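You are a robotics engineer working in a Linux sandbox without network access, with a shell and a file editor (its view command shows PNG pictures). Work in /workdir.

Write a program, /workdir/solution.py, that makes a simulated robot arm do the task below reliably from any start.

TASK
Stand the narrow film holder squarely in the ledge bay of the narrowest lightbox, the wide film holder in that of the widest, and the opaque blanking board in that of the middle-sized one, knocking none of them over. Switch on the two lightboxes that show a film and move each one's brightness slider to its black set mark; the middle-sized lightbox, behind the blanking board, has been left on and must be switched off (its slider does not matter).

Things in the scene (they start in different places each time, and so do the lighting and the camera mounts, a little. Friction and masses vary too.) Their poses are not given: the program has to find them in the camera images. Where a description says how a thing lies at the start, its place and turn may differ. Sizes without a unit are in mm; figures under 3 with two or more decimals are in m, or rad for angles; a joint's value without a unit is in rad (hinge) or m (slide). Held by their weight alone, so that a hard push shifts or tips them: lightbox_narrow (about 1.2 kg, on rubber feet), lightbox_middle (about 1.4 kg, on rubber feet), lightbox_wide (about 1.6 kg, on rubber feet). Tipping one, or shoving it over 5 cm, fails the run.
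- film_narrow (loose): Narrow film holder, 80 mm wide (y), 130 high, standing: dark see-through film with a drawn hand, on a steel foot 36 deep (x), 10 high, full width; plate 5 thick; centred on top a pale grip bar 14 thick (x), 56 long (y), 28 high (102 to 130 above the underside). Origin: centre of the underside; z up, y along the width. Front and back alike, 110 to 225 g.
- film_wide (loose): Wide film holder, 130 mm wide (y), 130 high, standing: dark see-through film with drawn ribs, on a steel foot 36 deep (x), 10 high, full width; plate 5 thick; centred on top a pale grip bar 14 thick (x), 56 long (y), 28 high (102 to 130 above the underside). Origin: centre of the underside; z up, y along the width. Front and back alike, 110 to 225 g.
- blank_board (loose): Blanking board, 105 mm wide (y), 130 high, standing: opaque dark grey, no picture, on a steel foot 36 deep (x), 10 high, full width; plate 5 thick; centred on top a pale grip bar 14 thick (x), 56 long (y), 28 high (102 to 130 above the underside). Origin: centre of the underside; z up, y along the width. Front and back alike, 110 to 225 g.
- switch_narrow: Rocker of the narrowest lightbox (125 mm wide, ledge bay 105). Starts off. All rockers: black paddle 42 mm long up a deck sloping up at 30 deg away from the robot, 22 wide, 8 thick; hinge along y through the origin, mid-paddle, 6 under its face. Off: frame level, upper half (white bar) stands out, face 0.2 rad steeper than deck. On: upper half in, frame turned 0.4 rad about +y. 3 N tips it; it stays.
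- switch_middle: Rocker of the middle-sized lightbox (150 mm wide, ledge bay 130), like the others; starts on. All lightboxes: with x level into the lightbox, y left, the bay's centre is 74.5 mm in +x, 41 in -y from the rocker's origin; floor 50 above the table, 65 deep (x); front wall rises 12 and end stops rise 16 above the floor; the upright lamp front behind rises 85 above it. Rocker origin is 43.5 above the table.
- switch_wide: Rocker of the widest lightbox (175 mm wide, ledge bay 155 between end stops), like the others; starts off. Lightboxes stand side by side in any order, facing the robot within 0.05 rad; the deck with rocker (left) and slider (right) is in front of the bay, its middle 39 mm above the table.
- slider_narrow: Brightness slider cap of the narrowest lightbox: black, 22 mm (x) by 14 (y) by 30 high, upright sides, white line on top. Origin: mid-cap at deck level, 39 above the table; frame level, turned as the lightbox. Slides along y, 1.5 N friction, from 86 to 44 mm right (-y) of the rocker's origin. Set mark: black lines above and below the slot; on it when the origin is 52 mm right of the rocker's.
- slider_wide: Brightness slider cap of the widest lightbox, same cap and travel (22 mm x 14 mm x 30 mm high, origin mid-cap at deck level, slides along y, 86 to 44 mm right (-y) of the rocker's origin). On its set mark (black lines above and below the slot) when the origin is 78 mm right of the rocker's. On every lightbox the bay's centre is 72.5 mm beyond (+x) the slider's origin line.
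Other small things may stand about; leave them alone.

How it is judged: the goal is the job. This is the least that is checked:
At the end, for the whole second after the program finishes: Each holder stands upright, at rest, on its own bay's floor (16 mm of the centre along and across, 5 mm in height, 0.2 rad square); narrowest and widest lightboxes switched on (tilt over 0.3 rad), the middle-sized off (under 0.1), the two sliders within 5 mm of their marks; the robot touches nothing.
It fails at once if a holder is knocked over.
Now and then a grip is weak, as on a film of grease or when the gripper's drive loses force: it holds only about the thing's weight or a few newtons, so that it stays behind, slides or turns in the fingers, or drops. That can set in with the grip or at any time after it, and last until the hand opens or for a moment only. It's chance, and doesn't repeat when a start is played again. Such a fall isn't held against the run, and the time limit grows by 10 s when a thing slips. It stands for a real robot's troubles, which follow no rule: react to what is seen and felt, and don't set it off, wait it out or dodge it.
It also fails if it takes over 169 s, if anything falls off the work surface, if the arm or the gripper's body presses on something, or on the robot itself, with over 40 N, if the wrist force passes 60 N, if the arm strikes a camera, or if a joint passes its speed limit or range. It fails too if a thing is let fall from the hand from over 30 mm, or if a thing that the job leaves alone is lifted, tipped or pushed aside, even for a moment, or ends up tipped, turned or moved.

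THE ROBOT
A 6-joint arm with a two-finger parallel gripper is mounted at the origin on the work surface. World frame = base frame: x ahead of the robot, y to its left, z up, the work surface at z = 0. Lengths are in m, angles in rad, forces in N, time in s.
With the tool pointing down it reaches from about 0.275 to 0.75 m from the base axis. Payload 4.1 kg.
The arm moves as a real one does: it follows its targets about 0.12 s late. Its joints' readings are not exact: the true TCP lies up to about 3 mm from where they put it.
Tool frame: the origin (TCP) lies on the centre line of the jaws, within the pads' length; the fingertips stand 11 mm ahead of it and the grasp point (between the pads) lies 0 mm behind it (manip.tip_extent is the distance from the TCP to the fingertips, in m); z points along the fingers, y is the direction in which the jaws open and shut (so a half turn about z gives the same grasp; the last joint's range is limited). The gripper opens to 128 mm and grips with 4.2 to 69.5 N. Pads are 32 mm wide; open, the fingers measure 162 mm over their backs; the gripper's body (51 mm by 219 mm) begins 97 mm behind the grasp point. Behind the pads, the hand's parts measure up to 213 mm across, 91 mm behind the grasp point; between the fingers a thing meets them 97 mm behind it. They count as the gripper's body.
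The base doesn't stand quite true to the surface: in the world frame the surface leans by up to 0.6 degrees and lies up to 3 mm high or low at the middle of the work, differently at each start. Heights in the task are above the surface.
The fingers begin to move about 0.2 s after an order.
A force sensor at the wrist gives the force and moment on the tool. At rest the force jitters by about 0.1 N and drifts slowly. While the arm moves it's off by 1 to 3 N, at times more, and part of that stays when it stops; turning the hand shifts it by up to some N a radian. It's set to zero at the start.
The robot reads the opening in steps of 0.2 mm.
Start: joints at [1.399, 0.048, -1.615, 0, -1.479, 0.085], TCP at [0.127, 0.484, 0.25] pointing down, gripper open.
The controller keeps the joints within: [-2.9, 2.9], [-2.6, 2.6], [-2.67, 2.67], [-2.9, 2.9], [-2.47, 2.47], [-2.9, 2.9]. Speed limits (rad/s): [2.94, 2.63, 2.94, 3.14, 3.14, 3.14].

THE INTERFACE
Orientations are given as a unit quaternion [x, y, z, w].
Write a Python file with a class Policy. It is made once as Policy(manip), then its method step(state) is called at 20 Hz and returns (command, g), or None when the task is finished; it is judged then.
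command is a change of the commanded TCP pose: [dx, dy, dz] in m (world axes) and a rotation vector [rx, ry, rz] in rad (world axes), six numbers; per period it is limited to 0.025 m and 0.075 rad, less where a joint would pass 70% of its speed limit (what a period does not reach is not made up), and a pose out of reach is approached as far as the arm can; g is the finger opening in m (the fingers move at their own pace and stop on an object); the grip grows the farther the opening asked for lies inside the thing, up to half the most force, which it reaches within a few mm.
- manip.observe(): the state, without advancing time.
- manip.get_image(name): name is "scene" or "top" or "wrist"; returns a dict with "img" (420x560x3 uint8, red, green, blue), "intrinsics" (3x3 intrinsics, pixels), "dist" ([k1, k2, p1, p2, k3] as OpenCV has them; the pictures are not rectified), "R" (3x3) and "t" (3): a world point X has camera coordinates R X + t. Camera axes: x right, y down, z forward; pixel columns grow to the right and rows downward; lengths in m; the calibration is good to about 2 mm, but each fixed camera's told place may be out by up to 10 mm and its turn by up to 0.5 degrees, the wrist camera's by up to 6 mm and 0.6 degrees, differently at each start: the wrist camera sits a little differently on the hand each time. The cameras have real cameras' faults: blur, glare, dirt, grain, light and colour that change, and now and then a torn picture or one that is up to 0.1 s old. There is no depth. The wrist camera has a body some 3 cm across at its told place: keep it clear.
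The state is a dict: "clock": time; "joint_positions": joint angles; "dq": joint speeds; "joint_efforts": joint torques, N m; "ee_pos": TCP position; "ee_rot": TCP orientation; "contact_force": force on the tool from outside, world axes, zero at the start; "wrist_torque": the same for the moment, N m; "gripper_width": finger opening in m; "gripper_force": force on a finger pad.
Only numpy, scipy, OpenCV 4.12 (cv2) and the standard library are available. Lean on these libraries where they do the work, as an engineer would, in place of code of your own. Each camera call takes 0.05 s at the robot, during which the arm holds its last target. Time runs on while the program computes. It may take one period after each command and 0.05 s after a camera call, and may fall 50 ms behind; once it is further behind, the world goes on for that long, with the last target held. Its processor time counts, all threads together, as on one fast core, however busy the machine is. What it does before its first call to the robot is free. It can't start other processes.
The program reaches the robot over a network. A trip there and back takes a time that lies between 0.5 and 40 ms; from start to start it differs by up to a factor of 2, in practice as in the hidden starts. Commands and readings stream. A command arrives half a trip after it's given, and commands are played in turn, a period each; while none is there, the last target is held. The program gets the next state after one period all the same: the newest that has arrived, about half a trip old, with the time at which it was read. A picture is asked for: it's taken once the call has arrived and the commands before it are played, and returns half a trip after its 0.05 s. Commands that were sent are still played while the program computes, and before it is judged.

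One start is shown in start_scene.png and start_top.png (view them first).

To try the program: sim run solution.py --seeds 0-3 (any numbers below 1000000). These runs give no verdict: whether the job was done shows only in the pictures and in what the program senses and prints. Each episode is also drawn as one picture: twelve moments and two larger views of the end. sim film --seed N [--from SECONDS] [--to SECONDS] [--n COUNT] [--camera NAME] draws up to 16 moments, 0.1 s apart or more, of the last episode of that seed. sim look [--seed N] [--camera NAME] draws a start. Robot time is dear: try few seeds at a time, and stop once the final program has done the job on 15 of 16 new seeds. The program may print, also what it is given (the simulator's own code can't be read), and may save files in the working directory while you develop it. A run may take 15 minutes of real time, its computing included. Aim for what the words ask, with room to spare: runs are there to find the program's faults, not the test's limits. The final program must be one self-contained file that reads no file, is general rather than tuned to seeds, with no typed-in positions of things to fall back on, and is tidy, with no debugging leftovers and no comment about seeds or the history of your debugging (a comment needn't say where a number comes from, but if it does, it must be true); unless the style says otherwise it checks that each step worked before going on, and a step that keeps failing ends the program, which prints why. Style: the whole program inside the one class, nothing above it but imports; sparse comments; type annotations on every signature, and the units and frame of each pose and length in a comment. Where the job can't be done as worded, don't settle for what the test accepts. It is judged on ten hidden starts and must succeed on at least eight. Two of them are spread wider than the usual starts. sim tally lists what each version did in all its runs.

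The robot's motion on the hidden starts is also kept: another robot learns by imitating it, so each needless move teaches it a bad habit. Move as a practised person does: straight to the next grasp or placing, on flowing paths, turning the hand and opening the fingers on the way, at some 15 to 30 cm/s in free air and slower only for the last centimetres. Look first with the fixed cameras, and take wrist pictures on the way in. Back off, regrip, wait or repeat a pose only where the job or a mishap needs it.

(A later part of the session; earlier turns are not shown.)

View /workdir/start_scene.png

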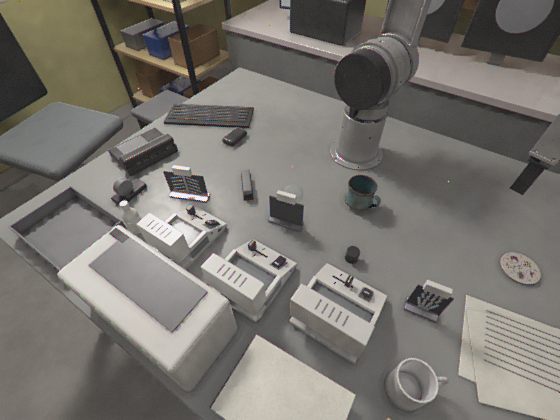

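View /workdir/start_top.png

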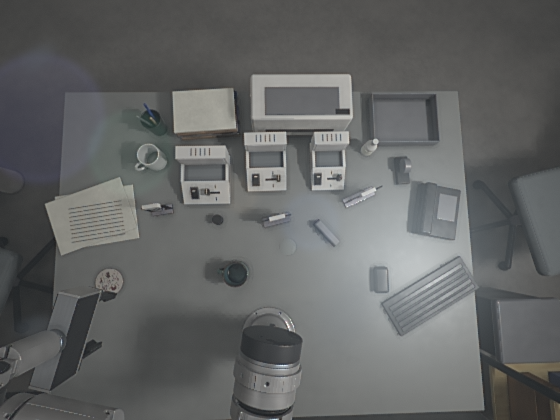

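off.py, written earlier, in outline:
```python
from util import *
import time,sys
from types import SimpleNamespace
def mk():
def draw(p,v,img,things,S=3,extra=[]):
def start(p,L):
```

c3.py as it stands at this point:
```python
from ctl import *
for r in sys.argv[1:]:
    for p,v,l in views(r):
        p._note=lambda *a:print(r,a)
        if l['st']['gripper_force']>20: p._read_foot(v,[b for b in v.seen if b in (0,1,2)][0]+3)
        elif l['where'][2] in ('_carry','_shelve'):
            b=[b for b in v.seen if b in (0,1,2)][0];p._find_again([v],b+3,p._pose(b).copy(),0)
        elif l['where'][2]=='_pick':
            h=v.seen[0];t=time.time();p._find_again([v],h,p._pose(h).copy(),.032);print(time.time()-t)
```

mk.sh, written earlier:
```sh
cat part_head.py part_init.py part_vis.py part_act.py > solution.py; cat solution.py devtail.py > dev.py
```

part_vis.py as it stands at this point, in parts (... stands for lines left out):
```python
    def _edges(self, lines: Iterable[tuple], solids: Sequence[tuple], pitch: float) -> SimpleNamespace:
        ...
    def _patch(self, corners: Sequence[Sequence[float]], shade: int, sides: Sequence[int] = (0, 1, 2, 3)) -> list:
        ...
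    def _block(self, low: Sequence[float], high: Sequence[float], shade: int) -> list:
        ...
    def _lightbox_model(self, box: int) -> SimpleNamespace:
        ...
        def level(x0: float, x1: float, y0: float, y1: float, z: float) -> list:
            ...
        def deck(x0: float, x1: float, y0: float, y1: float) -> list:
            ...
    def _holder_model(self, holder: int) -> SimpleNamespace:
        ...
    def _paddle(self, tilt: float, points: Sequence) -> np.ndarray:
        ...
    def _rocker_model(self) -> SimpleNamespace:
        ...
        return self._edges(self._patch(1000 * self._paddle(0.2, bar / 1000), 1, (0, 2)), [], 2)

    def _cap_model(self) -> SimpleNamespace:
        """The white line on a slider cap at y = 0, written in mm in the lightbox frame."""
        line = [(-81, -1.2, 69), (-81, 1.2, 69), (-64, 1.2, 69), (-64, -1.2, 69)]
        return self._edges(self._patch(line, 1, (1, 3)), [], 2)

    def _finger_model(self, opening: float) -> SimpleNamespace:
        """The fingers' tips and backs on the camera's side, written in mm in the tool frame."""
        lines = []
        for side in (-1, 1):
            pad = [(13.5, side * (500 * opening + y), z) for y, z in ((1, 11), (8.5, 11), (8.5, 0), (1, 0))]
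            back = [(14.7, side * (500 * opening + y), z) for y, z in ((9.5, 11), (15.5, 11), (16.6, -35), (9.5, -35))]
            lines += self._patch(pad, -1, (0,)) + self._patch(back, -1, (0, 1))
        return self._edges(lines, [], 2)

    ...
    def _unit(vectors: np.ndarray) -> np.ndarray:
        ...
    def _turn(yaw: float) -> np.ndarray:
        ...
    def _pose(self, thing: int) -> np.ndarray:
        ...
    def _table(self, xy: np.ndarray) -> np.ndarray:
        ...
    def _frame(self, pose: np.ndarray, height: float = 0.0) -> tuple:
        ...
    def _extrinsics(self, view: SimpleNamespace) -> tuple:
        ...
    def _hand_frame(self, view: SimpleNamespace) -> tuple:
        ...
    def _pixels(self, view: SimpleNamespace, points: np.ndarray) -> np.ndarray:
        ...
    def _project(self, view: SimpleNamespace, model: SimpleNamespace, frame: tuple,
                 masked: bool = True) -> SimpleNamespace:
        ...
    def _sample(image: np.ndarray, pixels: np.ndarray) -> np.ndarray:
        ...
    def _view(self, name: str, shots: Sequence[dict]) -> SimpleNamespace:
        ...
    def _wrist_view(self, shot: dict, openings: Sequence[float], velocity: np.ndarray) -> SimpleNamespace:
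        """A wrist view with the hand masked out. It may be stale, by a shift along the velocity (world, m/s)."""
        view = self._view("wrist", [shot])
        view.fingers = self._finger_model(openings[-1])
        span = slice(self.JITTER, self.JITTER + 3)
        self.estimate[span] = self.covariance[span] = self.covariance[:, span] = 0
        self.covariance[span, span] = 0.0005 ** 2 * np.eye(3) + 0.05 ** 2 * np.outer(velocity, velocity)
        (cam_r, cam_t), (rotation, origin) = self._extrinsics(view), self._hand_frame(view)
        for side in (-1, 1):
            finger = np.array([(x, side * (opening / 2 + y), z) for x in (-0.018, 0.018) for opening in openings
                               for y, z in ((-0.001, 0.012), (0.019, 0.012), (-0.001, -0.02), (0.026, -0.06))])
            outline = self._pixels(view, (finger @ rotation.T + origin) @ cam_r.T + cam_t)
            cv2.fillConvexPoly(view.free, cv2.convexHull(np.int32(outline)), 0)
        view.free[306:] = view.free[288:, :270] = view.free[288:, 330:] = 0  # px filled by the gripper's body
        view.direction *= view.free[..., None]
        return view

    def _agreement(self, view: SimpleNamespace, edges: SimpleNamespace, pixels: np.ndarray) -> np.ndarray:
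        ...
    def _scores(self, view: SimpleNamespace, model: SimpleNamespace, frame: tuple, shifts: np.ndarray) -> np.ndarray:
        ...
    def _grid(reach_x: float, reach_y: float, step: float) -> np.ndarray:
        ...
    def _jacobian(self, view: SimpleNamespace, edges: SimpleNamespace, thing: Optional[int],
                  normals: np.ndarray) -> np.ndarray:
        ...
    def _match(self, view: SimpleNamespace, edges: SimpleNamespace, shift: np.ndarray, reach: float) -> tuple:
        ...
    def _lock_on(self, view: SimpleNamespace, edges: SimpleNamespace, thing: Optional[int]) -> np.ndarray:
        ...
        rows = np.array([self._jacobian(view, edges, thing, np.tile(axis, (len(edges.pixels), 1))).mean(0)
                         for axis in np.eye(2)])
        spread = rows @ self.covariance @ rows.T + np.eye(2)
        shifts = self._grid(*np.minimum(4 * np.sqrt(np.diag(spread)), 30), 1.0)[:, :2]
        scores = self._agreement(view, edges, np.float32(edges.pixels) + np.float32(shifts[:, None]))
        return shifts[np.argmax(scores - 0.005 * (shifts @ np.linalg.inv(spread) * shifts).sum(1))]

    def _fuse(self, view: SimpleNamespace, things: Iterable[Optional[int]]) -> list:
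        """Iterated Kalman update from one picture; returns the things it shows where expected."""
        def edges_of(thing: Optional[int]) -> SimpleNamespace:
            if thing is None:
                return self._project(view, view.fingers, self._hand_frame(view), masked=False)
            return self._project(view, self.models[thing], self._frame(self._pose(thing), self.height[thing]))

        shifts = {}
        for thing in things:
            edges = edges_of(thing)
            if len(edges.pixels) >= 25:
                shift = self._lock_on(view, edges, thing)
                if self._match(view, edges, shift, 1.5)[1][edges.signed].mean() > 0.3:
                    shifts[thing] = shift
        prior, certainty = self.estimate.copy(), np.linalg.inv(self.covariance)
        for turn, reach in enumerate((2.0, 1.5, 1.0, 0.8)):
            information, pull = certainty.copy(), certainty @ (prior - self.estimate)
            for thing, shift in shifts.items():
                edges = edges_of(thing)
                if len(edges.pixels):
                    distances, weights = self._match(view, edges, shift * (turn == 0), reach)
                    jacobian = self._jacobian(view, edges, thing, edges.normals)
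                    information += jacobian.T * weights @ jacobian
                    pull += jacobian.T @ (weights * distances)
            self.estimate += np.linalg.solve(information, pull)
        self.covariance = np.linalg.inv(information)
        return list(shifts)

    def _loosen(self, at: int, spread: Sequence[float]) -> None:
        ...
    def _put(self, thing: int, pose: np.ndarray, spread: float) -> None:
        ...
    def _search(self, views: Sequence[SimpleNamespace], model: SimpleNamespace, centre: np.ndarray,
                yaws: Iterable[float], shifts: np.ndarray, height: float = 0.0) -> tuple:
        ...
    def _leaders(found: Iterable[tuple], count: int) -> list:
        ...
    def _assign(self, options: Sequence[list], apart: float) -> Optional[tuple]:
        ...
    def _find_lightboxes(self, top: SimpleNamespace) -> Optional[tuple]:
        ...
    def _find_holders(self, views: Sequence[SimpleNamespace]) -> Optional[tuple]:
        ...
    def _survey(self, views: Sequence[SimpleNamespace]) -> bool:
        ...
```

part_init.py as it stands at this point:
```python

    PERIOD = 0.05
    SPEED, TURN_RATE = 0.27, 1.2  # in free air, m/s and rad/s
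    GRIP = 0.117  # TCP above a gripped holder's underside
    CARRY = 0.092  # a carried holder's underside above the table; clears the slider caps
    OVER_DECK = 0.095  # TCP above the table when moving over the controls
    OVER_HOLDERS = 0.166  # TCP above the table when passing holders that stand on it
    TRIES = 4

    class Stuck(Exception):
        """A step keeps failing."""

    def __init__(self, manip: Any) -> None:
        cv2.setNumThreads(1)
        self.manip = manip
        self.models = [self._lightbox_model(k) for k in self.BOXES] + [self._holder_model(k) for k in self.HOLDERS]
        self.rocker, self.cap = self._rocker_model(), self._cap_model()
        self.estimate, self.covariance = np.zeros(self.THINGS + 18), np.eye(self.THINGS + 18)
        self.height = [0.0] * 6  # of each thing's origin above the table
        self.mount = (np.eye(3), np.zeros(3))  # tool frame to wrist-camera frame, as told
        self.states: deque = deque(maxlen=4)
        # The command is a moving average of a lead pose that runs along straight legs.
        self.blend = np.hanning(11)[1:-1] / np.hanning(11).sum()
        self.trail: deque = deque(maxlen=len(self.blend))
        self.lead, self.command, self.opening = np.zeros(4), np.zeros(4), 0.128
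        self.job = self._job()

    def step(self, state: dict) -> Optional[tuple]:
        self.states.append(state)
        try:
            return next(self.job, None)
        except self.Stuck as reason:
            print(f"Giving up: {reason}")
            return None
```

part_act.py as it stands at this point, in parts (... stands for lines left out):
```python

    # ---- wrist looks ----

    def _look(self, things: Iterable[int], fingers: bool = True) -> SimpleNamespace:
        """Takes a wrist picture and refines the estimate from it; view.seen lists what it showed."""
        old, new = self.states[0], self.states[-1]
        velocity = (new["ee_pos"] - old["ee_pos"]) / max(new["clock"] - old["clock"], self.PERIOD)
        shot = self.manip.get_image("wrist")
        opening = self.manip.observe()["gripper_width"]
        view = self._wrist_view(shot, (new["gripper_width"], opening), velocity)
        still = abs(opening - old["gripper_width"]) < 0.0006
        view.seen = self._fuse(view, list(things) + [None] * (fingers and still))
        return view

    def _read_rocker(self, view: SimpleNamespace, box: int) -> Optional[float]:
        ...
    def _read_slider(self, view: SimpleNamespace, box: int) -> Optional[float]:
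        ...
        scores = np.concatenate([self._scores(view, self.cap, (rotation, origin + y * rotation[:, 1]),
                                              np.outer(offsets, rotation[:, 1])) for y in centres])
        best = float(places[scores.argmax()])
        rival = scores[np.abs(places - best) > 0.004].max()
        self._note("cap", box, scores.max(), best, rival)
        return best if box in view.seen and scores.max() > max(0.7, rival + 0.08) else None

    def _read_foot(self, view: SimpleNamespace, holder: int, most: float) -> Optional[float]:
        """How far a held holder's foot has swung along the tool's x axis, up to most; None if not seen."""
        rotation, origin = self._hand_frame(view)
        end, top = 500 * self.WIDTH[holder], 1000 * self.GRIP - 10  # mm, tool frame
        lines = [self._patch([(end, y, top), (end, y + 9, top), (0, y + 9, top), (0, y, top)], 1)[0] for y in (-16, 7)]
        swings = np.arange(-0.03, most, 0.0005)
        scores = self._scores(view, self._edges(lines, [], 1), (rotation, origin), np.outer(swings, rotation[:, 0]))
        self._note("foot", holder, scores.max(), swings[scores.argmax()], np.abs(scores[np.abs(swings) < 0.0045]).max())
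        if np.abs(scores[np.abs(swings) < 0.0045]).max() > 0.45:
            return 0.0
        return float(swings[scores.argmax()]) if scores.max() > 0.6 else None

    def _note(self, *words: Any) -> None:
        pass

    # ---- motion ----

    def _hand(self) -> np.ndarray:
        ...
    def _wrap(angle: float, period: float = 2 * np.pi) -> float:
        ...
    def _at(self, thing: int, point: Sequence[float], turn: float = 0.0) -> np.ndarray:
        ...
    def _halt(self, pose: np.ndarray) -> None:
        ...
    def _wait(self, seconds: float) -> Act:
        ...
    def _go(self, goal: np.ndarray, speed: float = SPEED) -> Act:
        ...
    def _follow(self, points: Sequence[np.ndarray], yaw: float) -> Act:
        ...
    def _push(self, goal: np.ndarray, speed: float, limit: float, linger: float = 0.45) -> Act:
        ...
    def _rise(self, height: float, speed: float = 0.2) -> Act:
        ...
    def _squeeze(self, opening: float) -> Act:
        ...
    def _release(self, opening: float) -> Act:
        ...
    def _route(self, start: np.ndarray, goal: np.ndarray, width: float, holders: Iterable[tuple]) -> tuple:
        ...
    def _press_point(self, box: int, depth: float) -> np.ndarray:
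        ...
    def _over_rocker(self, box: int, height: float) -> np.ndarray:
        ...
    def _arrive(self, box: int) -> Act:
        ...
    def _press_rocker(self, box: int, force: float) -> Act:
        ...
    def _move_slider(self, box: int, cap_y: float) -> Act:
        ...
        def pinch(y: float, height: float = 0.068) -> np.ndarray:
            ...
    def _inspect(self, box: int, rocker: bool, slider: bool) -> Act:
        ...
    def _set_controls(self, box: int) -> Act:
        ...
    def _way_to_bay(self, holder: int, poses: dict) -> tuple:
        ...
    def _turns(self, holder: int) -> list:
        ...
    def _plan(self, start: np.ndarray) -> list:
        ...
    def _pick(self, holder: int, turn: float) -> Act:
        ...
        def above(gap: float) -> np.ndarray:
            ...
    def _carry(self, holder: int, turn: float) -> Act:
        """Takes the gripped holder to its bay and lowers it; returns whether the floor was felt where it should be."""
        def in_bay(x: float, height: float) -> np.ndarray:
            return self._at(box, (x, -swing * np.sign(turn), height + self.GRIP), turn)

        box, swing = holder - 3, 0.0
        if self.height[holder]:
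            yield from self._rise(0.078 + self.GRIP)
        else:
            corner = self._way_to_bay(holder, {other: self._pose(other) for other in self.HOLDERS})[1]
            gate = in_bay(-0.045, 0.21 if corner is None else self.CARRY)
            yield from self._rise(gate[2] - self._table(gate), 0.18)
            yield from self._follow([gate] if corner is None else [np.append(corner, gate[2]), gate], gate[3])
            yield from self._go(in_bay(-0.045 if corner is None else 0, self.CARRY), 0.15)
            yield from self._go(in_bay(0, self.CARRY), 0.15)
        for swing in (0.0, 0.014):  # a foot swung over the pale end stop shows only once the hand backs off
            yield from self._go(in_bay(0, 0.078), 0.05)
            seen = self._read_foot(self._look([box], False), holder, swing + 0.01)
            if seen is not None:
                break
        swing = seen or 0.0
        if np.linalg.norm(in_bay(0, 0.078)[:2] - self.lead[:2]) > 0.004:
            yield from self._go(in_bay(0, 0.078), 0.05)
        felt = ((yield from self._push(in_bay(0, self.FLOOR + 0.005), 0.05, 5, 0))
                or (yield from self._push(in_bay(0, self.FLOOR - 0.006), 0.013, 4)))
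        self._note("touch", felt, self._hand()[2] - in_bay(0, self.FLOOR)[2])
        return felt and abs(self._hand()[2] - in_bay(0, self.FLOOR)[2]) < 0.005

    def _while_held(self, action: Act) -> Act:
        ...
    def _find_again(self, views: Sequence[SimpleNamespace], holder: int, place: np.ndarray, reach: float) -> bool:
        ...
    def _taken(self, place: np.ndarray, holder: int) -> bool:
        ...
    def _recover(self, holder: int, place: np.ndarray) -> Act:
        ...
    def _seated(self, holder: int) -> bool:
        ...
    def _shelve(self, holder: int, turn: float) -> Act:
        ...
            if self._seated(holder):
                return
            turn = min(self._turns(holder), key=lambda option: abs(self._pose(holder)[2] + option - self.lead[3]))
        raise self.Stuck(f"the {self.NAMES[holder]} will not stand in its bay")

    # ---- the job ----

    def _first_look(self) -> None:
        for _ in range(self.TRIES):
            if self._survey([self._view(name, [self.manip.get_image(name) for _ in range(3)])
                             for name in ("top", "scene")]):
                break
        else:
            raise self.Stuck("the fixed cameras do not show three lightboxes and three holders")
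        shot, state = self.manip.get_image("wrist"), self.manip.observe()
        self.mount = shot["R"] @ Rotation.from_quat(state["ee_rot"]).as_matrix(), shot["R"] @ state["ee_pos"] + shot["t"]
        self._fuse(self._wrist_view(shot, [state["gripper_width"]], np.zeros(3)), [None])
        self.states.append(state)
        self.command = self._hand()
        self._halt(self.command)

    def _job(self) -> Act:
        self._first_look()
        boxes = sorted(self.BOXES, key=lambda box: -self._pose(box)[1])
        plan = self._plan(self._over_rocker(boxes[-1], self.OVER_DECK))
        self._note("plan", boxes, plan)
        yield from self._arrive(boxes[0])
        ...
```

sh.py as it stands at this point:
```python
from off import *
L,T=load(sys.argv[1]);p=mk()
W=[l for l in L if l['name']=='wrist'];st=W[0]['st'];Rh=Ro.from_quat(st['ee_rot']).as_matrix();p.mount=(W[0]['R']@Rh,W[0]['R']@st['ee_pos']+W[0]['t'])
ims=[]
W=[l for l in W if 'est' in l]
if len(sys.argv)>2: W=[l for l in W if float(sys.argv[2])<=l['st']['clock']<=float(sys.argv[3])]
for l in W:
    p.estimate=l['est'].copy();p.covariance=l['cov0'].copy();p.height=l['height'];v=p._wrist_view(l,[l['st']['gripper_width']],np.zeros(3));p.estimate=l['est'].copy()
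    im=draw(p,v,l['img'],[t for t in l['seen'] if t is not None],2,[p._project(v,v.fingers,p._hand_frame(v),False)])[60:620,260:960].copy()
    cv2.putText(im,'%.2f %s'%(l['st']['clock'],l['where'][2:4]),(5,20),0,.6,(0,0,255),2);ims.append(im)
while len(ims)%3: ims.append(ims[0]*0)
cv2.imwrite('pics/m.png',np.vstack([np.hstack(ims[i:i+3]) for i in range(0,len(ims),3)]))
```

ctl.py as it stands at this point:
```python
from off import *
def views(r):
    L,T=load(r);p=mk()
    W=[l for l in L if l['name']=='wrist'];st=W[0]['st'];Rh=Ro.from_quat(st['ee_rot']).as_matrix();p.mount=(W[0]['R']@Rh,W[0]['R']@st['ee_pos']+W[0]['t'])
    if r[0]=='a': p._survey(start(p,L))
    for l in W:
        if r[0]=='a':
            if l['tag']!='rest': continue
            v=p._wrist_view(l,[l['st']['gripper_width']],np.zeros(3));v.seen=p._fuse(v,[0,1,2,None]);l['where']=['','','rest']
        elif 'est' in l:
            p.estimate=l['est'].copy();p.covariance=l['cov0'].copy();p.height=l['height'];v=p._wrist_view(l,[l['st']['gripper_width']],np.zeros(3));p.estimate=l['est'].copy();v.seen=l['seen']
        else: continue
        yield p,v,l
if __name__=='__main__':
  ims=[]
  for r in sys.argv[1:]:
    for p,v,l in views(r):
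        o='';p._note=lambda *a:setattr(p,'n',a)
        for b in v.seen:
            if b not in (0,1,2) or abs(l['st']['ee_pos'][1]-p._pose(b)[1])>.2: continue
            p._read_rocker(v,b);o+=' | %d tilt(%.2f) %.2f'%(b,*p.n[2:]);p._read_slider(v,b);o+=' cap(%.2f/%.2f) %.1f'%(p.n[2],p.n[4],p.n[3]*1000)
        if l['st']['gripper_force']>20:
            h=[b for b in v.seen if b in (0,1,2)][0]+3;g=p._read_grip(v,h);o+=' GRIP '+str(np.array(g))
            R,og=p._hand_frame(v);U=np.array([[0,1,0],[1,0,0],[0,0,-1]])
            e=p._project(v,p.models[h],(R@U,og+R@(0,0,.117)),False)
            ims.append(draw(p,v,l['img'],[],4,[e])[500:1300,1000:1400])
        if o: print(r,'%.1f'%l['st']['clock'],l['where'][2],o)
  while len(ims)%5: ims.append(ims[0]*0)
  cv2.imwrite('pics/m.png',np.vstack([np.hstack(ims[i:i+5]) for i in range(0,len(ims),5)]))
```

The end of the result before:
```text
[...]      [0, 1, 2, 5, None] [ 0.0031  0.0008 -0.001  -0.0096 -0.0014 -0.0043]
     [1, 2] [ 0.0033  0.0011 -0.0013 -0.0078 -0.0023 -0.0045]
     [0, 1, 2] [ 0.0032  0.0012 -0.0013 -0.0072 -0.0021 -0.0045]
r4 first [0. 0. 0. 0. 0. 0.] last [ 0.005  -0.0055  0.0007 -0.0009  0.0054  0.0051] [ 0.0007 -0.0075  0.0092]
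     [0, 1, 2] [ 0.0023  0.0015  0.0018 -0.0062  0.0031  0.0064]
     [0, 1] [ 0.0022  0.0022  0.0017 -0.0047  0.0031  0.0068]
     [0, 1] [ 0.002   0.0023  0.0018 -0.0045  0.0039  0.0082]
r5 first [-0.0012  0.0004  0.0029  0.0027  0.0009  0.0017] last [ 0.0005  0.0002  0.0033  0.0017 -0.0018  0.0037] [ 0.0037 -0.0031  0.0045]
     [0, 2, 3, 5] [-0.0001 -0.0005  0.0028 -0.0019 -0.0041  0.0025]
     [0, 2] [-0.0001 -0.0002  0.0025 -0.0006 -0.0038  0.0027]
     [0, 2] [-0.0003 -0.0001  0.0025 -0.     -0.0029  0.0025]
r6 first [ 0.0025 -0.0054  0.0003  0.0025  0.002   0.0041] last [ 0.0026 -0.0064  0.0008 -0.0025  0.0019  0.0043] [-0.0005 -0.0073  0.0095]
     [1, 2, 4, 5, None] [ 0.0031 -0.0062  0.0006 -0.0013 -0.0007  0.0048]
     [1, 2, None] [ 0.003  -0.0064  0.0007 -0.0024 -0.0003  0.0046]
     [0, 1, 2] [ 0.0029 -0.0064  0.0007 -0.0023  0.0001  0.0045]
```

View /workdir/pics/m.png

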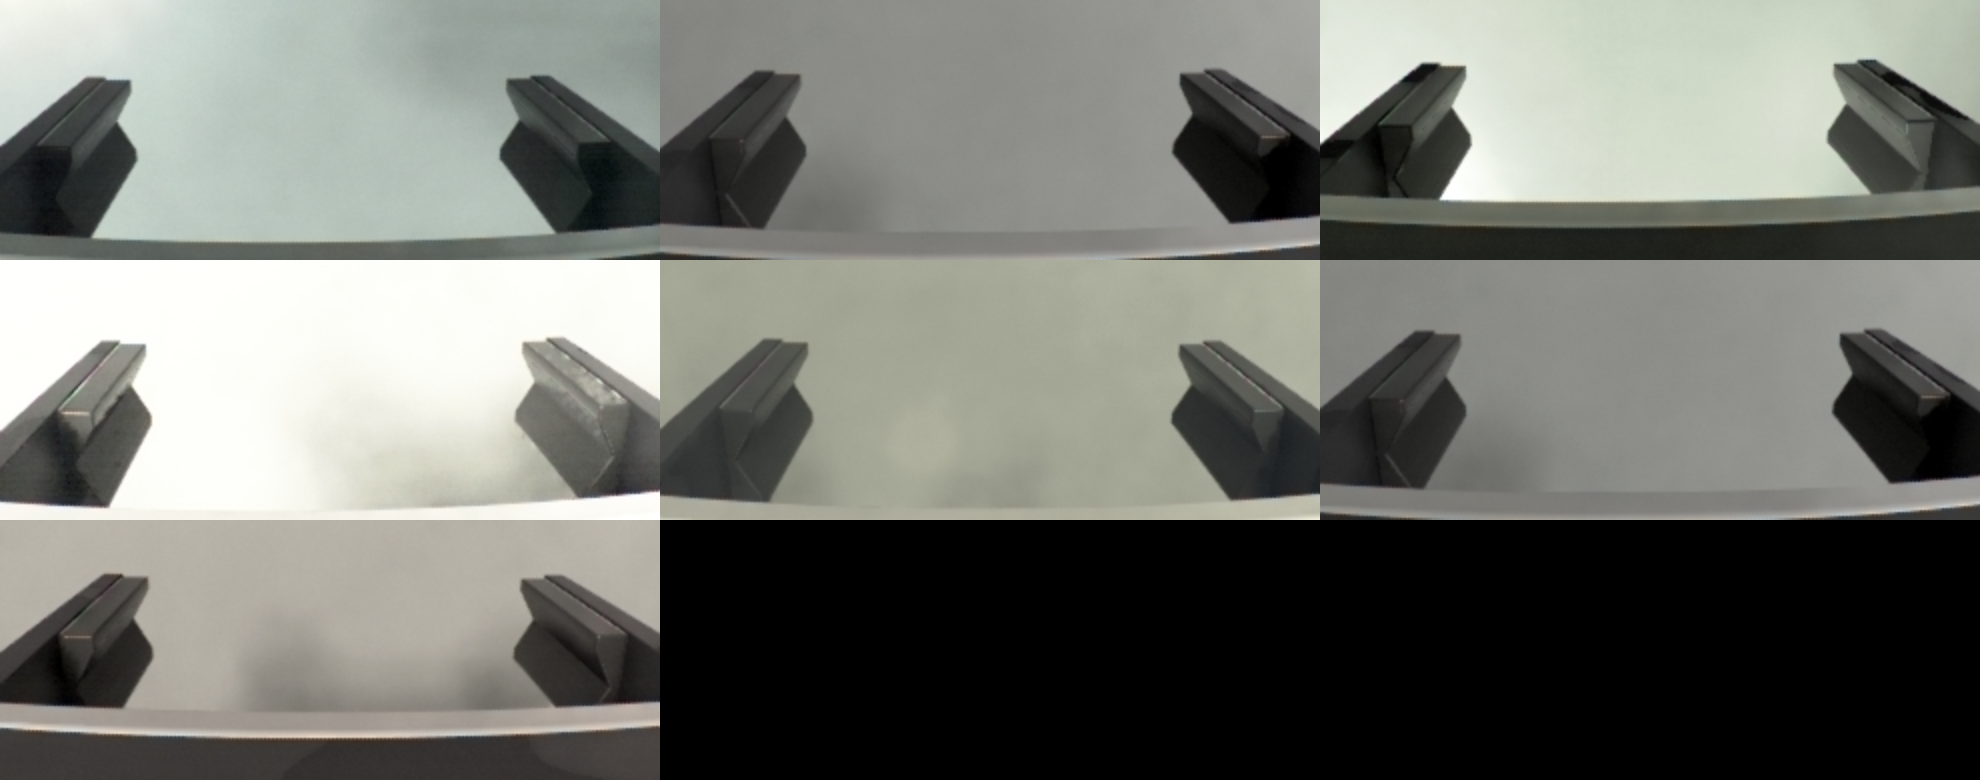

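```bash
cd /workdir; python3 - <<'E'
s=open('part_vis.py').read()
s=s.replace("        view.fingers = self._finger_model(openings[-1])\n","")
s=s.replace('''    def _fuse(self, view: SimpleNamespace, things: Iterable[Optional[int]]) -> list:
        """Iterated Kalman update from one picture; returns the things it shows where expected."""''','''    def _fuse(self, view: SimpleNamespace, things: Iterable[Optional[int]]) -> list:
        """Iterated Kalman update from one picture; returns the things it shows. None is the open fingers."""''')
s=s.replace("self._project(view, view.fingers, self._hand_frame(view), masked=False)","self._project(view, self.fingers, self._hand_frame(view))")
s=s.replace('''    def _finger_model(self, opening: float) -> SimpleNamespace:
        """The fingers' tips and backs on the camera's side''','''    def _finger_model(self) -> SimpleNamespace:
        """The wide-open fingers' tips and backs on the camera's side''').replace("(500 * opening + y)","(64 + y)")
s+='''
    def _sight_fingers(self, view: SimpleNamespace) -> bool:
        """Finds how the wrist camera sits on the hand from where it shows the open fingers."""
        shifts = np.vstack([self._grid(0.011, 0.011, 0.0005) + (0, 0, z) for z in np.arange(-0.009, 0.0091, 0.0015)])
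        scores = self._scores(view, self.fingers, self._hand_frame(view), shifts @ view.R)
        if scores.max() < 0.6:
            return False
        self.estimate[self.CAMERA["wrist"]:][:3] += shifts[scores.argmax()]
        return bool(self._fuse(view, [None]))
'''
open('part_vis.py','w').write(s)
s=open('part_init.py').read()
s=s.replace("self.rocker, self.cap = self._rocker_model(), self._cap_model()","self.rocker, self.cap, self.fingers = self._rocker_model(), self._cap_model(), self._finger_model()")
open('part_init.py','w').write(s)
s=open('part_act.py').read()
s=s.replace("things: Iterable[int], fingers: bool = True)","things: Iterable[int])").replace("self._look([box], False)","self._look([box])")
s=s.replace('''        still = abs(opening - old["gripper_width"]) < 0.0006
        view.seen = self._fuse(view, list(things) + [None] * (fingers and still))''','''        view.seen = self._fuse(view, things)''')
a=s.index('    def _first_look');b=s.index('    def _job')
s=s[:a]+'''    def _first_look(self) -> None:
        def stare(name: str) -> SimpleNamespace:
            return self._view(name, [self.manip.get_image(name) for _ in range(3)])

        if not any(self._survey([stare("top"), stare("scene")]) for _ in range(self.TRIES)):
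            raise self.Stuck("the fixed cameras do not show three lightboxes and three holders")
        wrist, state = stare("wrist"), self.manip.observe()
        self.mount = wrist.R @ Rotation.from_quat(state["ee_rot"]).as_matrix(), wrist.R @ state["ee_pos"] + wrist.t
        if not (self._sight_fingers(wrist) or self._sight_fingers(stare("wrist"))):
            raise self.Stuck("the wrist camera does not show the fingers")
        self.states.append(state)
        self.command = self._hand()
        self._halt(self.command)

'''+s[b:]
s=s.replace("self.FLOOR + 0.005), 0.05, 5, 0)","self.FLOOR + 0.005), 0.04, 5, 0)")
s=s.replace("felt and abs(self._hand()[2] - in_bay(0, self.FLOOR)[2]) < 0.005","felt and self._hand()[2] - in_bay(0, self.FLOOR)[2] < 0.009  # a wall or stop is felt higher")
open('part_act.py','w').write(s)
for f in ('sh.py',):
    s=open(f).read();s=s.replace(",[p._project(v,v.fingers,p._hand_frame(v),False)]","");open(f,'w').write(s)
s=open('ctl.py').read();s=s.replace("[0,1,2,None]","[0,1,2]");open('ctl.py','w').write(s)
E
sh mk.sh; cat > c5.py <<'E'
from off import *
for k in [f's{i}' for i in range(12)]+[f'r{i}' for i in range(7)]:
    L,_=load(k);p=mk();l=[l for l in L if l['name']=='wrist'][0]
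    p.covariance=np.diag(np.square([0.002, 0.006, 0.006] + ([0.006] * 3 + [0.005] * 3) * 2+ [0.003] * 3 + [0.006] * 3 + [0.001] * 3 + [1.0] * 18))
    st=l['st'];Rh=Ro.from_quat(st['ee_rot']).as_matrix();p.mount=(l['R']@Rh,l['R']@st['ee_pos']+l['t'])
    v=p._view('wrist',[l]);t=time.time();ok=p._sight_fingers(v)
    print(k,ok,round(time.time()-t,2),p.estimate[15:21],p._scores(v,p.fingers,p._hand_frame(v),np.zeros((1,3))))
E
python3 c5.py; cat > go.sh <<'E'
for s in "$@"; do sim run dev.py --seeds $s > out_$s.txt; python3 - <<P
import re
o=[]
for l in open('out_$s.txt'):
    w=l.split()
    if len(w)>3 and w[1] in('rocker',):
        if float(w[3])>.6:o.append('R%s=%.2f'%(w[2],float(w[4])))
    elif len(w)>3 and w[1]=='cap':
        if w[2]!='1':o.append('C%s=%.1f(%.1f)'%(w[2],1000*float(w[4])+(11,24,37)[int(w[2])],float(w[3])))
    elif len(w)>3 and w[1]=='stop': v=re.findall(r'-?[\d.]+',l);o.append('stop%s(%.1f)'%(w[2][0],1000*float(v[3])))
    elif len(w)>3 and w[1]=='pick': v=re.findall(r'-?[\d.]+',l.split(']')[1]);o.append('| pick%s%s(%.1f,%.1f,%.2f)'%(w[2],'!' if w[3]=='[]' else '',1000*float(v[0]),1000*float(v[1]),float(v[2])))
    elif len(w)>3 and w[1]=='foot': o.append('foot%.1f(%.1f/%.1f)'%(1000*float(w[4]),float(w[3]),float(w[5])))
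    elif len(w)>3 and w[1]=='touch': o.append('touch%s%.1f'%(w[2][0],1000*float(w[3])))
    elif 'peaks' in l: o.append(l[l.index('{'):].strip())
    elif 'plan' in l or 'printed' in l or '1 run' in l: pass
    elif 'drawn' in l: o.append(w[-1].split('/')[-1])
    elif w and w[0] in('seed','log'): o.append(l.strip())
    else: o.append('\n    '+l.strip()+'\n   ')
print(' '.join(o))
P
done
E
sh go.sh 2 6 7 8 9 10
```

```text
s0 True 1.16 [ 0.0015 -0.001  -0.0042 -0.0015 -0.0007 -0.0004] [0.9927]
s1 True 0.27 [ 0.0014 -0.0037  0.0029 -0.0018  0.0001 -0.0046] [0.9957]
s2 True 0.28 [ 0.0028 -0.0061  0.     -0.0006  0.0003  0.0044] [0.9927]
s3 True 0.07 [ 0.0031  0.0001 -0.0051 -0.0013 -0.0008 -0.0025] [0.9919]
s4 True 0.06 [-0.0001 -0.0009 -0.003  -0.0027  0.0003 -0.0032] [0.9937]
s5 True 0.15 [-0.0006  0.0003 -0.0018 -0.0017  0.001   0.0064] [0.9952]
s6 True 0.15 [ 0.0039 -0.001  -0.0022  0.0009  0.0001  0.0016] [0.9923]
s7 True 0.06 [-0.0025  0.0013  0.0026 -0.0002 -0.0007 -0.0019] [0.9933]
s8 True 0.06 [ 0.0034  0.0027  0.0016 -0.0008  0.0012  0.003 ] [0.993]
s9 True 0.06 [ 0.0006 -0.0021 -0.0051 -0.0009 -0.0004  0.0022] [0.993]
s10 True 0.05 [ 0.0045 -0.0005 -0.0035  0.0009  0.0007  0.0034] [0.9935]
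s11 True 0.05 [ 0.0026  0.0014 -0.0011 -0.0001 -0.0004  0.0009] [0.9929]
r0 True 0.06 [-0.0027  0.0012 -0.0014 -0.0014 -0.0002 -0.0014] [0.9935]
r1 True 0.06 [ 0.0015 -0.0011 -0.004  -0.002  -0.0006 -0.0005] [0.9929]
r2 True 0.06 [ 0.0014 -0.0038  0.0029 -0.0018  0.0001 -0.0046] [0.9957]
r3 True 0.44 [ 0.0031  0.0023 -0.0023 -0.0011 -0.0009 -0.0034] [0.9906]
r4 True 0.25 [ 0.0022  0.0027  0.0007 -0.0005  0.0009  0.0056] [0.9927]
r5 True 0.28 [ 0.0015 -0.0011 -0.004  -0.0021 -0.0006 -0.0005] [0.9928]
r6 True 0.05 [ 0.0028 -0.0061  0.0002 -0.0009  0.0005  0.0043] [0.9931]
seed 2: ran (37.91 s, 1.4 s of it while the program computed) {'wrist_N': 22.41, 'joint_speed': 0.29} log r7 stopT(-0.5) C0=-24.2(1.0) R0=0.43 C0=0.2(1.0) stopT(-0.7) R1=-0.03 stopT(-1.0) C2=21.4(1.0) R2=0.40 C2=0.2(1.0) | pick3(1.2,0.3,0.02) foot-1.0(1.0/1.0) touchT-0.8 | pick4(0.7,-1.4,-0.00) foot-3.0(0.9/0.9) touchT2.8 | pick5(1.5,-1.5,-0.00) foot-3.0(1.0/1.0) touchT3.4 film_26_2.png
seed 6: ran (36.98 s, 1.13 s of it while the program computed) {'wrist_N': 23.52, 'joint_speed': 0.28} log r8 stopT(1.2) R1=-0.03 stopT(-0.9) C2=26.2(1.0) R2=0.40 C2=0.2(1.0) stopT(-0.7) C0=-32.2(1.0) R0=0.41 C0=-2.2(1.0) | pick3(0.1,0.0,0.00) foot-3.5(0.9/0.9) touchT2.8 | pick4(1.9,-0.3,0.04) foot-3.5(0.8/0.8) touchT0.5 | pick5(0.9,-0.1,0.01) foot-1.5(0.9/0.9) touchT2.2 film_27_6.png
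seed 7: ran (35.87 s, 1.43 s of it while the program computed) {'wrist_N': 27.42, 'joint_speed': 0.42} log r9 stopT(0.9) C2=28.6(1.0) R2=0.41 C2=1.0(1.0) stopT(-0.3) R1=0.04 stopT(-0.6) C0=-21.0(1.0) R0=0.45 C0=-2.2(1.0) | pick3(0.1,-0.4,0.01) foot1.5(1.0/1.0) touchT1.8 | pick4(-0.1,-0.4,-0.00) foot2.5(0.9/0.9) touchT2.2 | pick5(2.5,-0.3,-0.00) foot-2.0(1.0/1.0) touchT0.8 film_28_7.png
seed 8: ran (36.78 s, 0.84 s of it while the program computed) {'wrist_N': 24.8, 'joint_speed': 0.34} log r10 stopT(0.8) C0=-28.6(1.0) R0=0.44 C0=-1.0(1.0) stopT(-1.4) C2=28.6(1.0) R2=0.41 C2=-0.2(1.0) stopT(-1.2) R1=-0.04 | pick5(1.7,0.2,-0.00) foot-1.5(1.0/1.0) touchT0.7 | pick3(0.1,-0.8,0.02) foot0.5(1.0/1.0) touchT1.7 | pick4(1.3,-0.1,0.01) foot4.5(1.0/1.0) touchT1.9 film_29_8.png
seed 9: ran (35.98 s, 1.03 s of it while the program computed) {'wrist_N': 26.23, 'joint_speed': 0.54} log r11 stopT(-1.6) C2=21.4(1.0) R2=0.38 C2=0.6(1.0) stopT(-1.1) R1=-0.02 stopT(-1.5) C0=-21.0(1.0) R0=0.39 C0=-2.6(1.0) | pick3(-1.0,-0.5,0.03) foot-1.0(1.0/1.0) touchT1.0 | pick4(-0.1,1.1,0.02) foot1.5(0.9/0.9) touchT-0.1 | pick5(1.5,-1.2,-0.01) foot-2.0(1.0/1.0) touchT1.5 film_30_9.png
seed 10: ran (37.41 s, 1.32 s of it while the program computed) {'wrist_N': 25.49, 'joint_speed': 0.48} log r12 stopT(-0.5) C2=25.0(1.0) R2=0.39 C2=0.6(1.0) stopT(-0.5) R1=-0.03 stopT(-0.3) C0=-25.8(1.0) R0=0.42 C0=-1.4(1.0) | pick5(1.1,0.4,-0.01) foot5.0(1.0/1.0) touchT-0.5 | pick4(-0.5,-0.4,-0.03) foot9.5(0.9/0.9) touchT1.5 | pick3(0.4,-0.6,0.00) foot9.5(1.0/0.9) touchT2.0 film_31_10.png
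```

```bash
cd /workdir; python3 ctl.py r12 r10 r3 >/dev/null 2>&1; cat > c6.py <<'E'
from ctl import *
ims=[]
for r in ['r7','r8','r9','r10','r11','r12']:
    L,T=load(r)
    for a,b in zip(T,T[1:]):
        if '_move_slider' in a['where'] and '_release' in a['where'] and '_release' not in b['where']: print(r,((a['cmd'][:3]-a['ee_pos'])*1000).round(1),end=' ')
    print()
for r in ['r12','r10','r3']:
    for p,v,l in views(r):
        if l['st']['gripper_force']>15:
            h=[b for b in v.seen if b in (0,1,2)][0]+3
            R,og=p._hand_frame(v);U=np.array([[0,1,0],[1,0,0],[0,0,-1]])
            e=p._project(v,p.models[h],(R@U,og+R@(0,0,.117)),False)
            ims.append(draw(p,v,l['img'],[h-3],4,[e])[450:1250,1000:1400])
ims.append(ims[0]*0)
cv2.imwrite('pics/m.png',np.vstack([np.hstack(ims[i:i+5]) for i in range(0,len(ims),5)]))
E
python3 c6.py
```

View /workdir/pics/m.png

View /workdir/pics/film_31_10.png

```text
r7 [-0.1 -1.  -0.2] r7 [ 0.  -0.2 -0.2] 
r8 [ 0.1 -0.3 -0.5] r8 [-0.2 -0.7 -1.1] 
r9 [-0.1 -0.4 -1. ] r9 [-0.  -0.9 -0.9] 
r10 [-0.2 -0.9 -0.5] r10 [ 0.1 -0.3 -0.6] 
r11 [-0.   0.2 -0.5] r11 [ 0.  -0.5 -0.1] 
r12 [-0.  -0.3 -0.8] r12 [-0.2 -0.8 -0.8]
```

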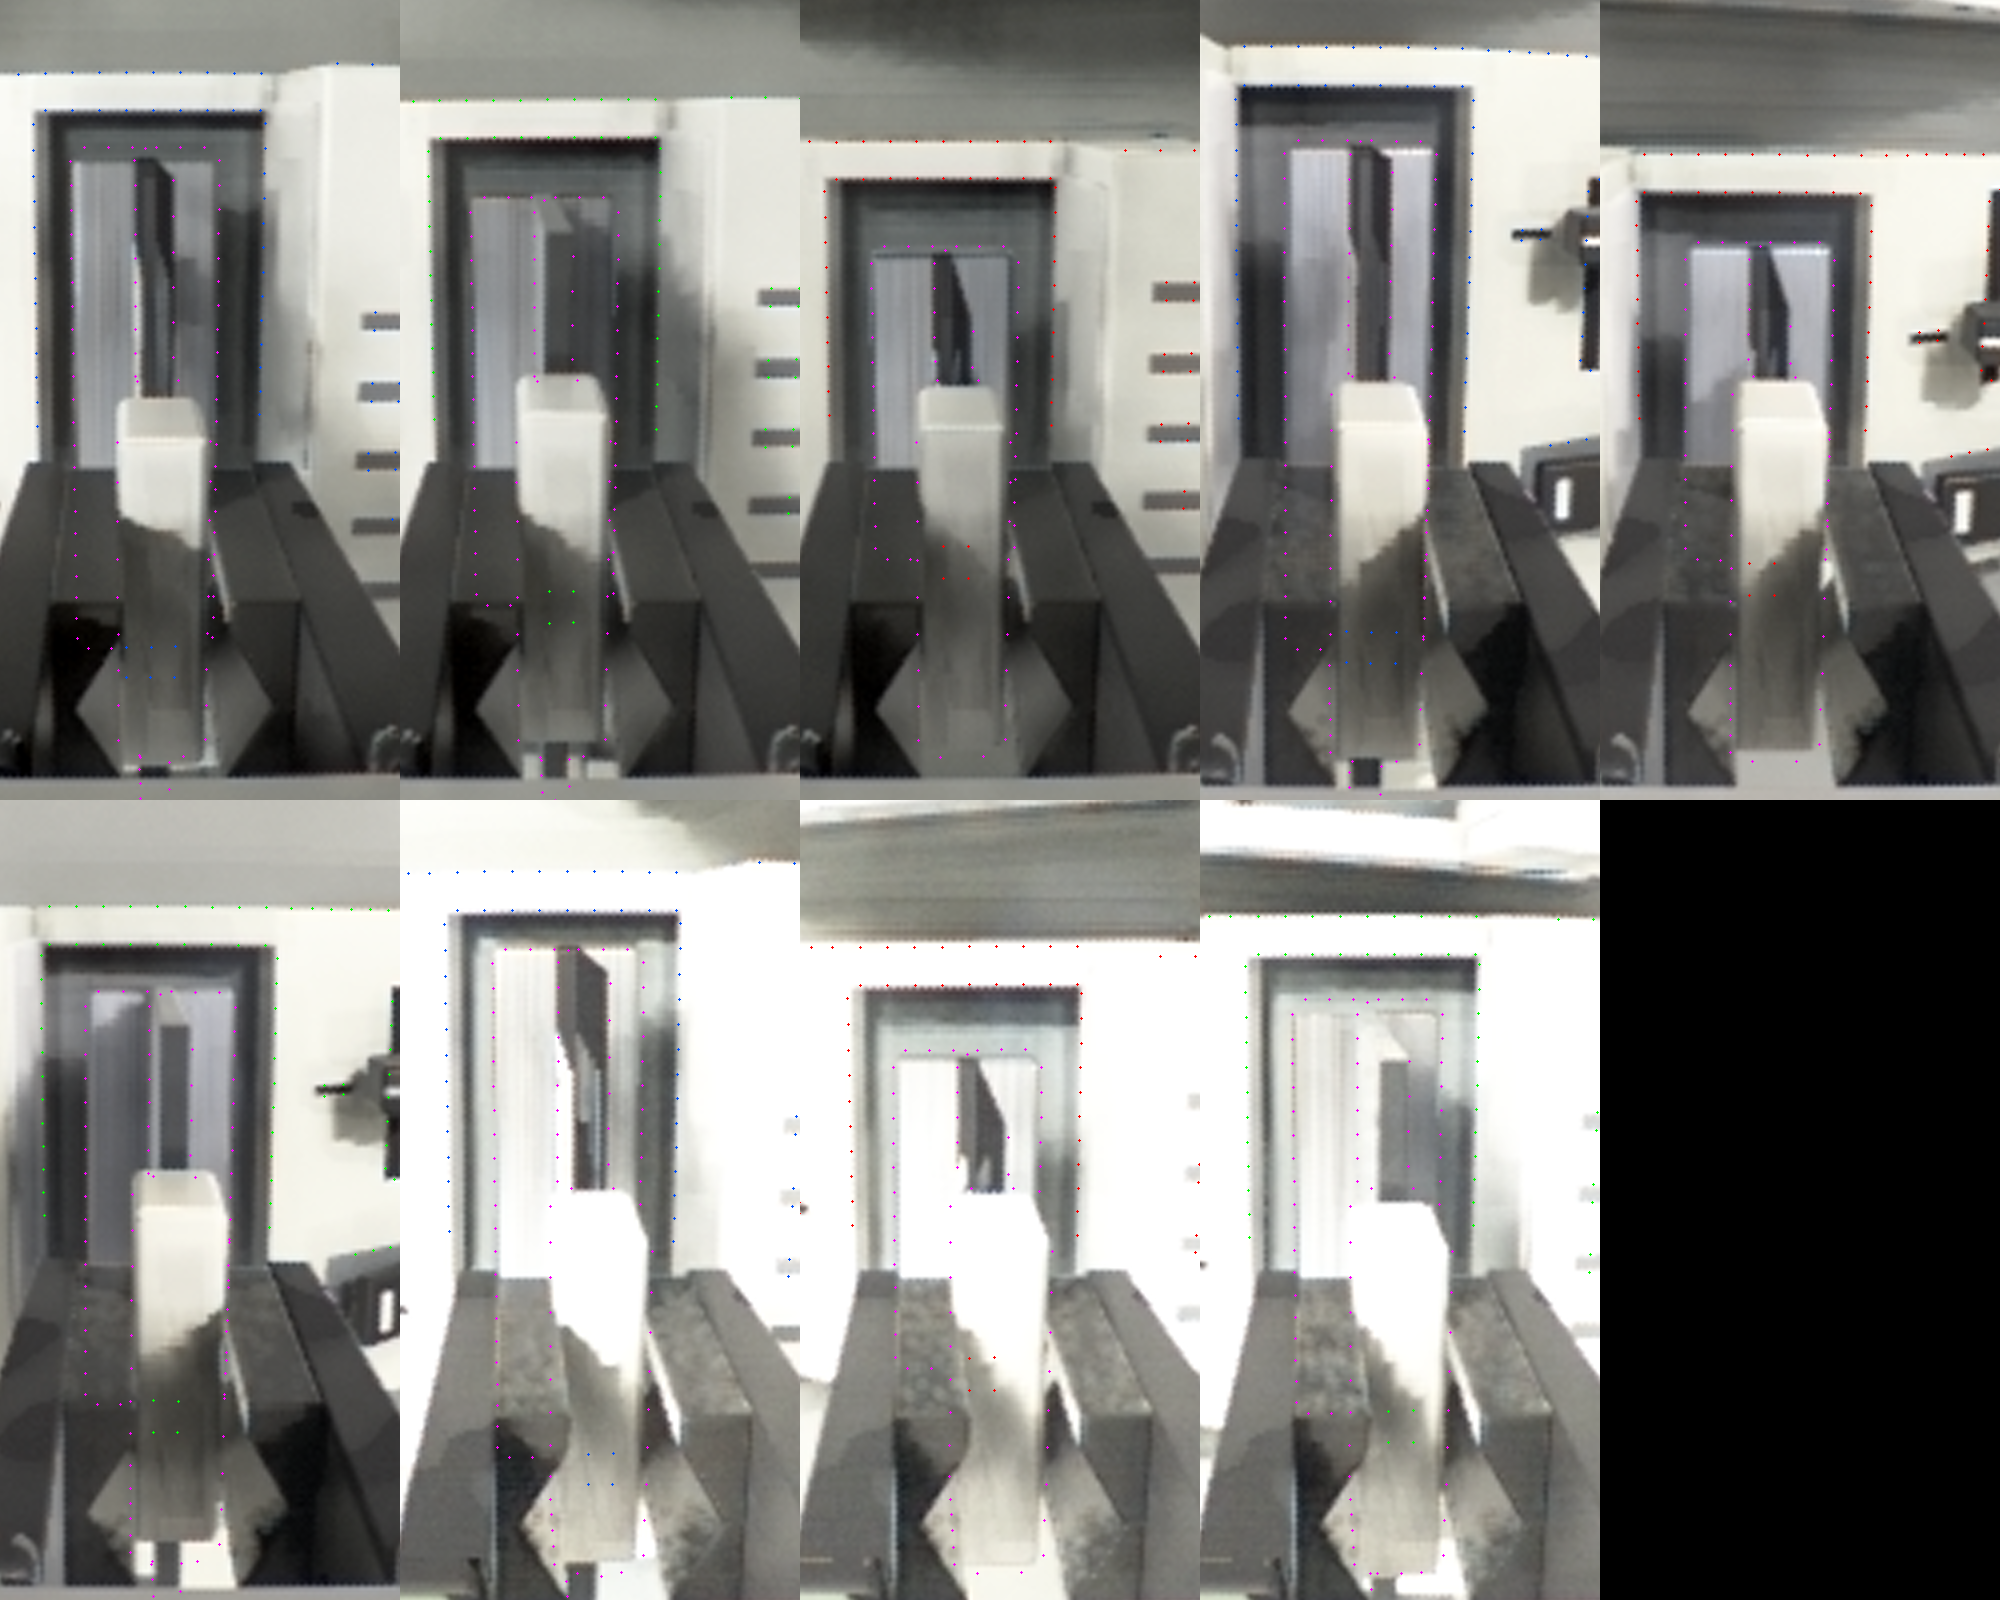

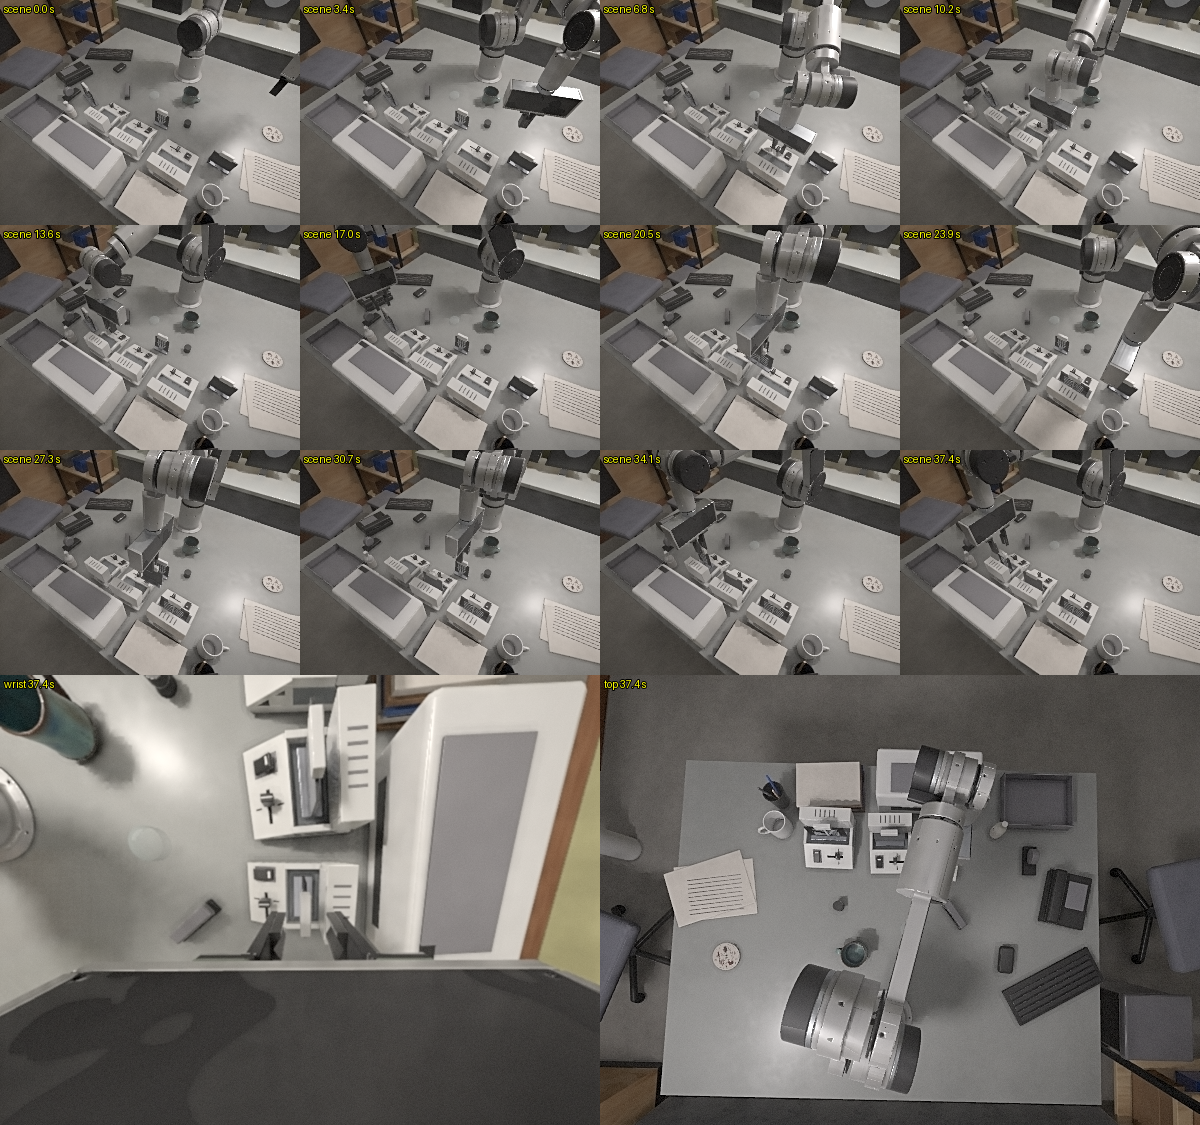

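```bash
cd /workdir; python3 - <<'E'
s=open('part_act.py').read()
a=s.index('    def _read_foot');b=s.index('    def _note')
s=s[:a]+'''    def _read_foot(self, view: SimpleNamespace, holder: int, most: float) -> Optional[float]:
        """How far a held holder's foot has swung along the tool's x axis, up to most; None if not seen."""
        rotation, origin = self._hand_frame(view)
        swings = np.arange(-0.03, most, 0.0005) + self.WIDTH[holder] / 2
        shifts = (swings[:, None, None] * (1, 0, 0) + self._grid(0, 0.001, 0.0005)).reshape(-1, 3)
        shifts[:, 0] -= self.WIDTH[holder] / 2
        origin = origin + rotation[:, 0] * self.WIDTH[holder] / 2
        scores = self._scores(view, self.foot, (rotation, origin), shifts @ rotation.T)
        swing = float(shifts[scores.argmax(), 0])
        self._note("foot", holder, scores.max(), swing, scores[np.abs(shifts[:, 0] - swing) > 0.004].max())
        return swing if scores.max() > 0.35 else None

'''+s[b:]
s=s.replace('''        swings = np.arange(-0.03, most, 0.0005) + self.WIDTH[holder] / 2
        shifts = (swings[:, None, None] * (1, 0, 0) + self._grid(0, 0.001, 0.0005)).reshape(-1, 3)
        shifts[:, 0] -= self.WIDTH[holder] / 2
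''','''        shifts = self._grid(0.03, 0.001, 0.0005)
        shifts = shifts[shifts[:, 0] < most]
''')
open('part_act.py','w').write(s)
s=open('part_vis.py').read()
s=s.replace('''    def _finger_model''','''    def _foot_model(self) -> SimpleNamespace:
        """The end of a held holder's pale foot, put at x = 0, written in mm in the tool frame."""
        def strip(x: float, y0: float, y1: float) -> list:
            return [(0, y0, 107), (0, y1, 107), (x, y1, 107), (x, y0, 107)]

        lines = self._patch(strip(-9, -16, -7), 1, (0,)) + self._patch(strip(-9, 7, 16), 1, (0,))
        lines += self._patch(strip(-9, -17.5, 17.5), 1, (1, 3))
        lines += self._patch(strip(9, -17.5, 17.5), -1, (1, 3))  # counts against sides that run on
        return self._edges(lines, [], 1)

    def _finger_model''')
open('part_vis.py','w').write(s)
s=open('part_init.py').read()
s=s.replace("self.rocker, self.cap, self.fingers = self._rocker_model(), self._cap_model(), self._finger_model()","self.rocker, self.cap = self._rocker_model(), self._cap_model()\n        self.foot, self.fingers = self._foot_model(), self._finger_model()")
open('part_init.py','w').write(s)
E
sh mk.sh; cat > c3.py <<'E'
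from ctl import *
for r in sys.argv[1:]:
    for p,v,l in views(r):
        p._note=lambda *a:print(r,'%d %.2f %5.1f %.2f'%(a[1],a[2],a[3]*1000,a[4]),end=' | ')
        if l['st']['gripper_force']>10: p._read_foot(v,[b for b in v.seen if b in (0,1,2)][0]+3,.024)
    print()
E
python3 c3.py r0 r1 r2 r3 r5 r6 r7 r8 r9 r10 r11 r12
```

```text
r0 3 0.65  -1.5 0.43 | r0 5 0.55   1.0 0.52 | r0 4 0.52  -3.0 0.42 | 
r1 4 0.66   1.5 0.41 | r1 5 0.73  -1.0 0.41 | r1 3 0.72  -1.0 0.44 | 
r2 5 0.61  -1.0 0.40 | r2 4 0.51  -1.0 0.34 | r2 3 0.71  -1.0 0.40 | 
r3 5 0.61   0.5 0.42 | r3 3 0.64  -2.0 0.36 | r3 4 0.41  21.5 0.35 | 
r5 4 0.70   0.0 0.34 | r5 5 0.68  -2.5 0.39 | r5 3 0.61   0.0 0.41 | 
r6 3 0.59  -0.5 0.50 | r6 5 0.62   1.0 0.34 | r6 4 0.44   0.5 0.32 | 
r7 3 0.63  -1.0 0.42 | r7 4 0.45  -3.0 0.40 | r7 5 0.60  -3.0 0.43 | 
r8 3 0.62  -3.5 0.31 | r8 4 0.48  -3.5 0.34 | r8 5 0.59  -1.5 0.31 | 
r9 3 0.61   1.0 0.46 | r9 4 0.55   3.0 0.45 | r9 5 0.68  -1.5 0.42 | 
r10 5 0.54  -1.0 0.53 | r10 3 0.63   0.5 0.43 | r10 4 0.62   1.0 0.57 | 
r11 3 0.65  -0.5 0.44 | r11 4 0.48   1.0 0.42 | r11 5 0.60  -1.5 0.39 | 
r12 5 0.54  -3.0 0.48 | r12 4 0.43   8.0 0.42 | r12 3 0.45   9.0 0.39 |
```

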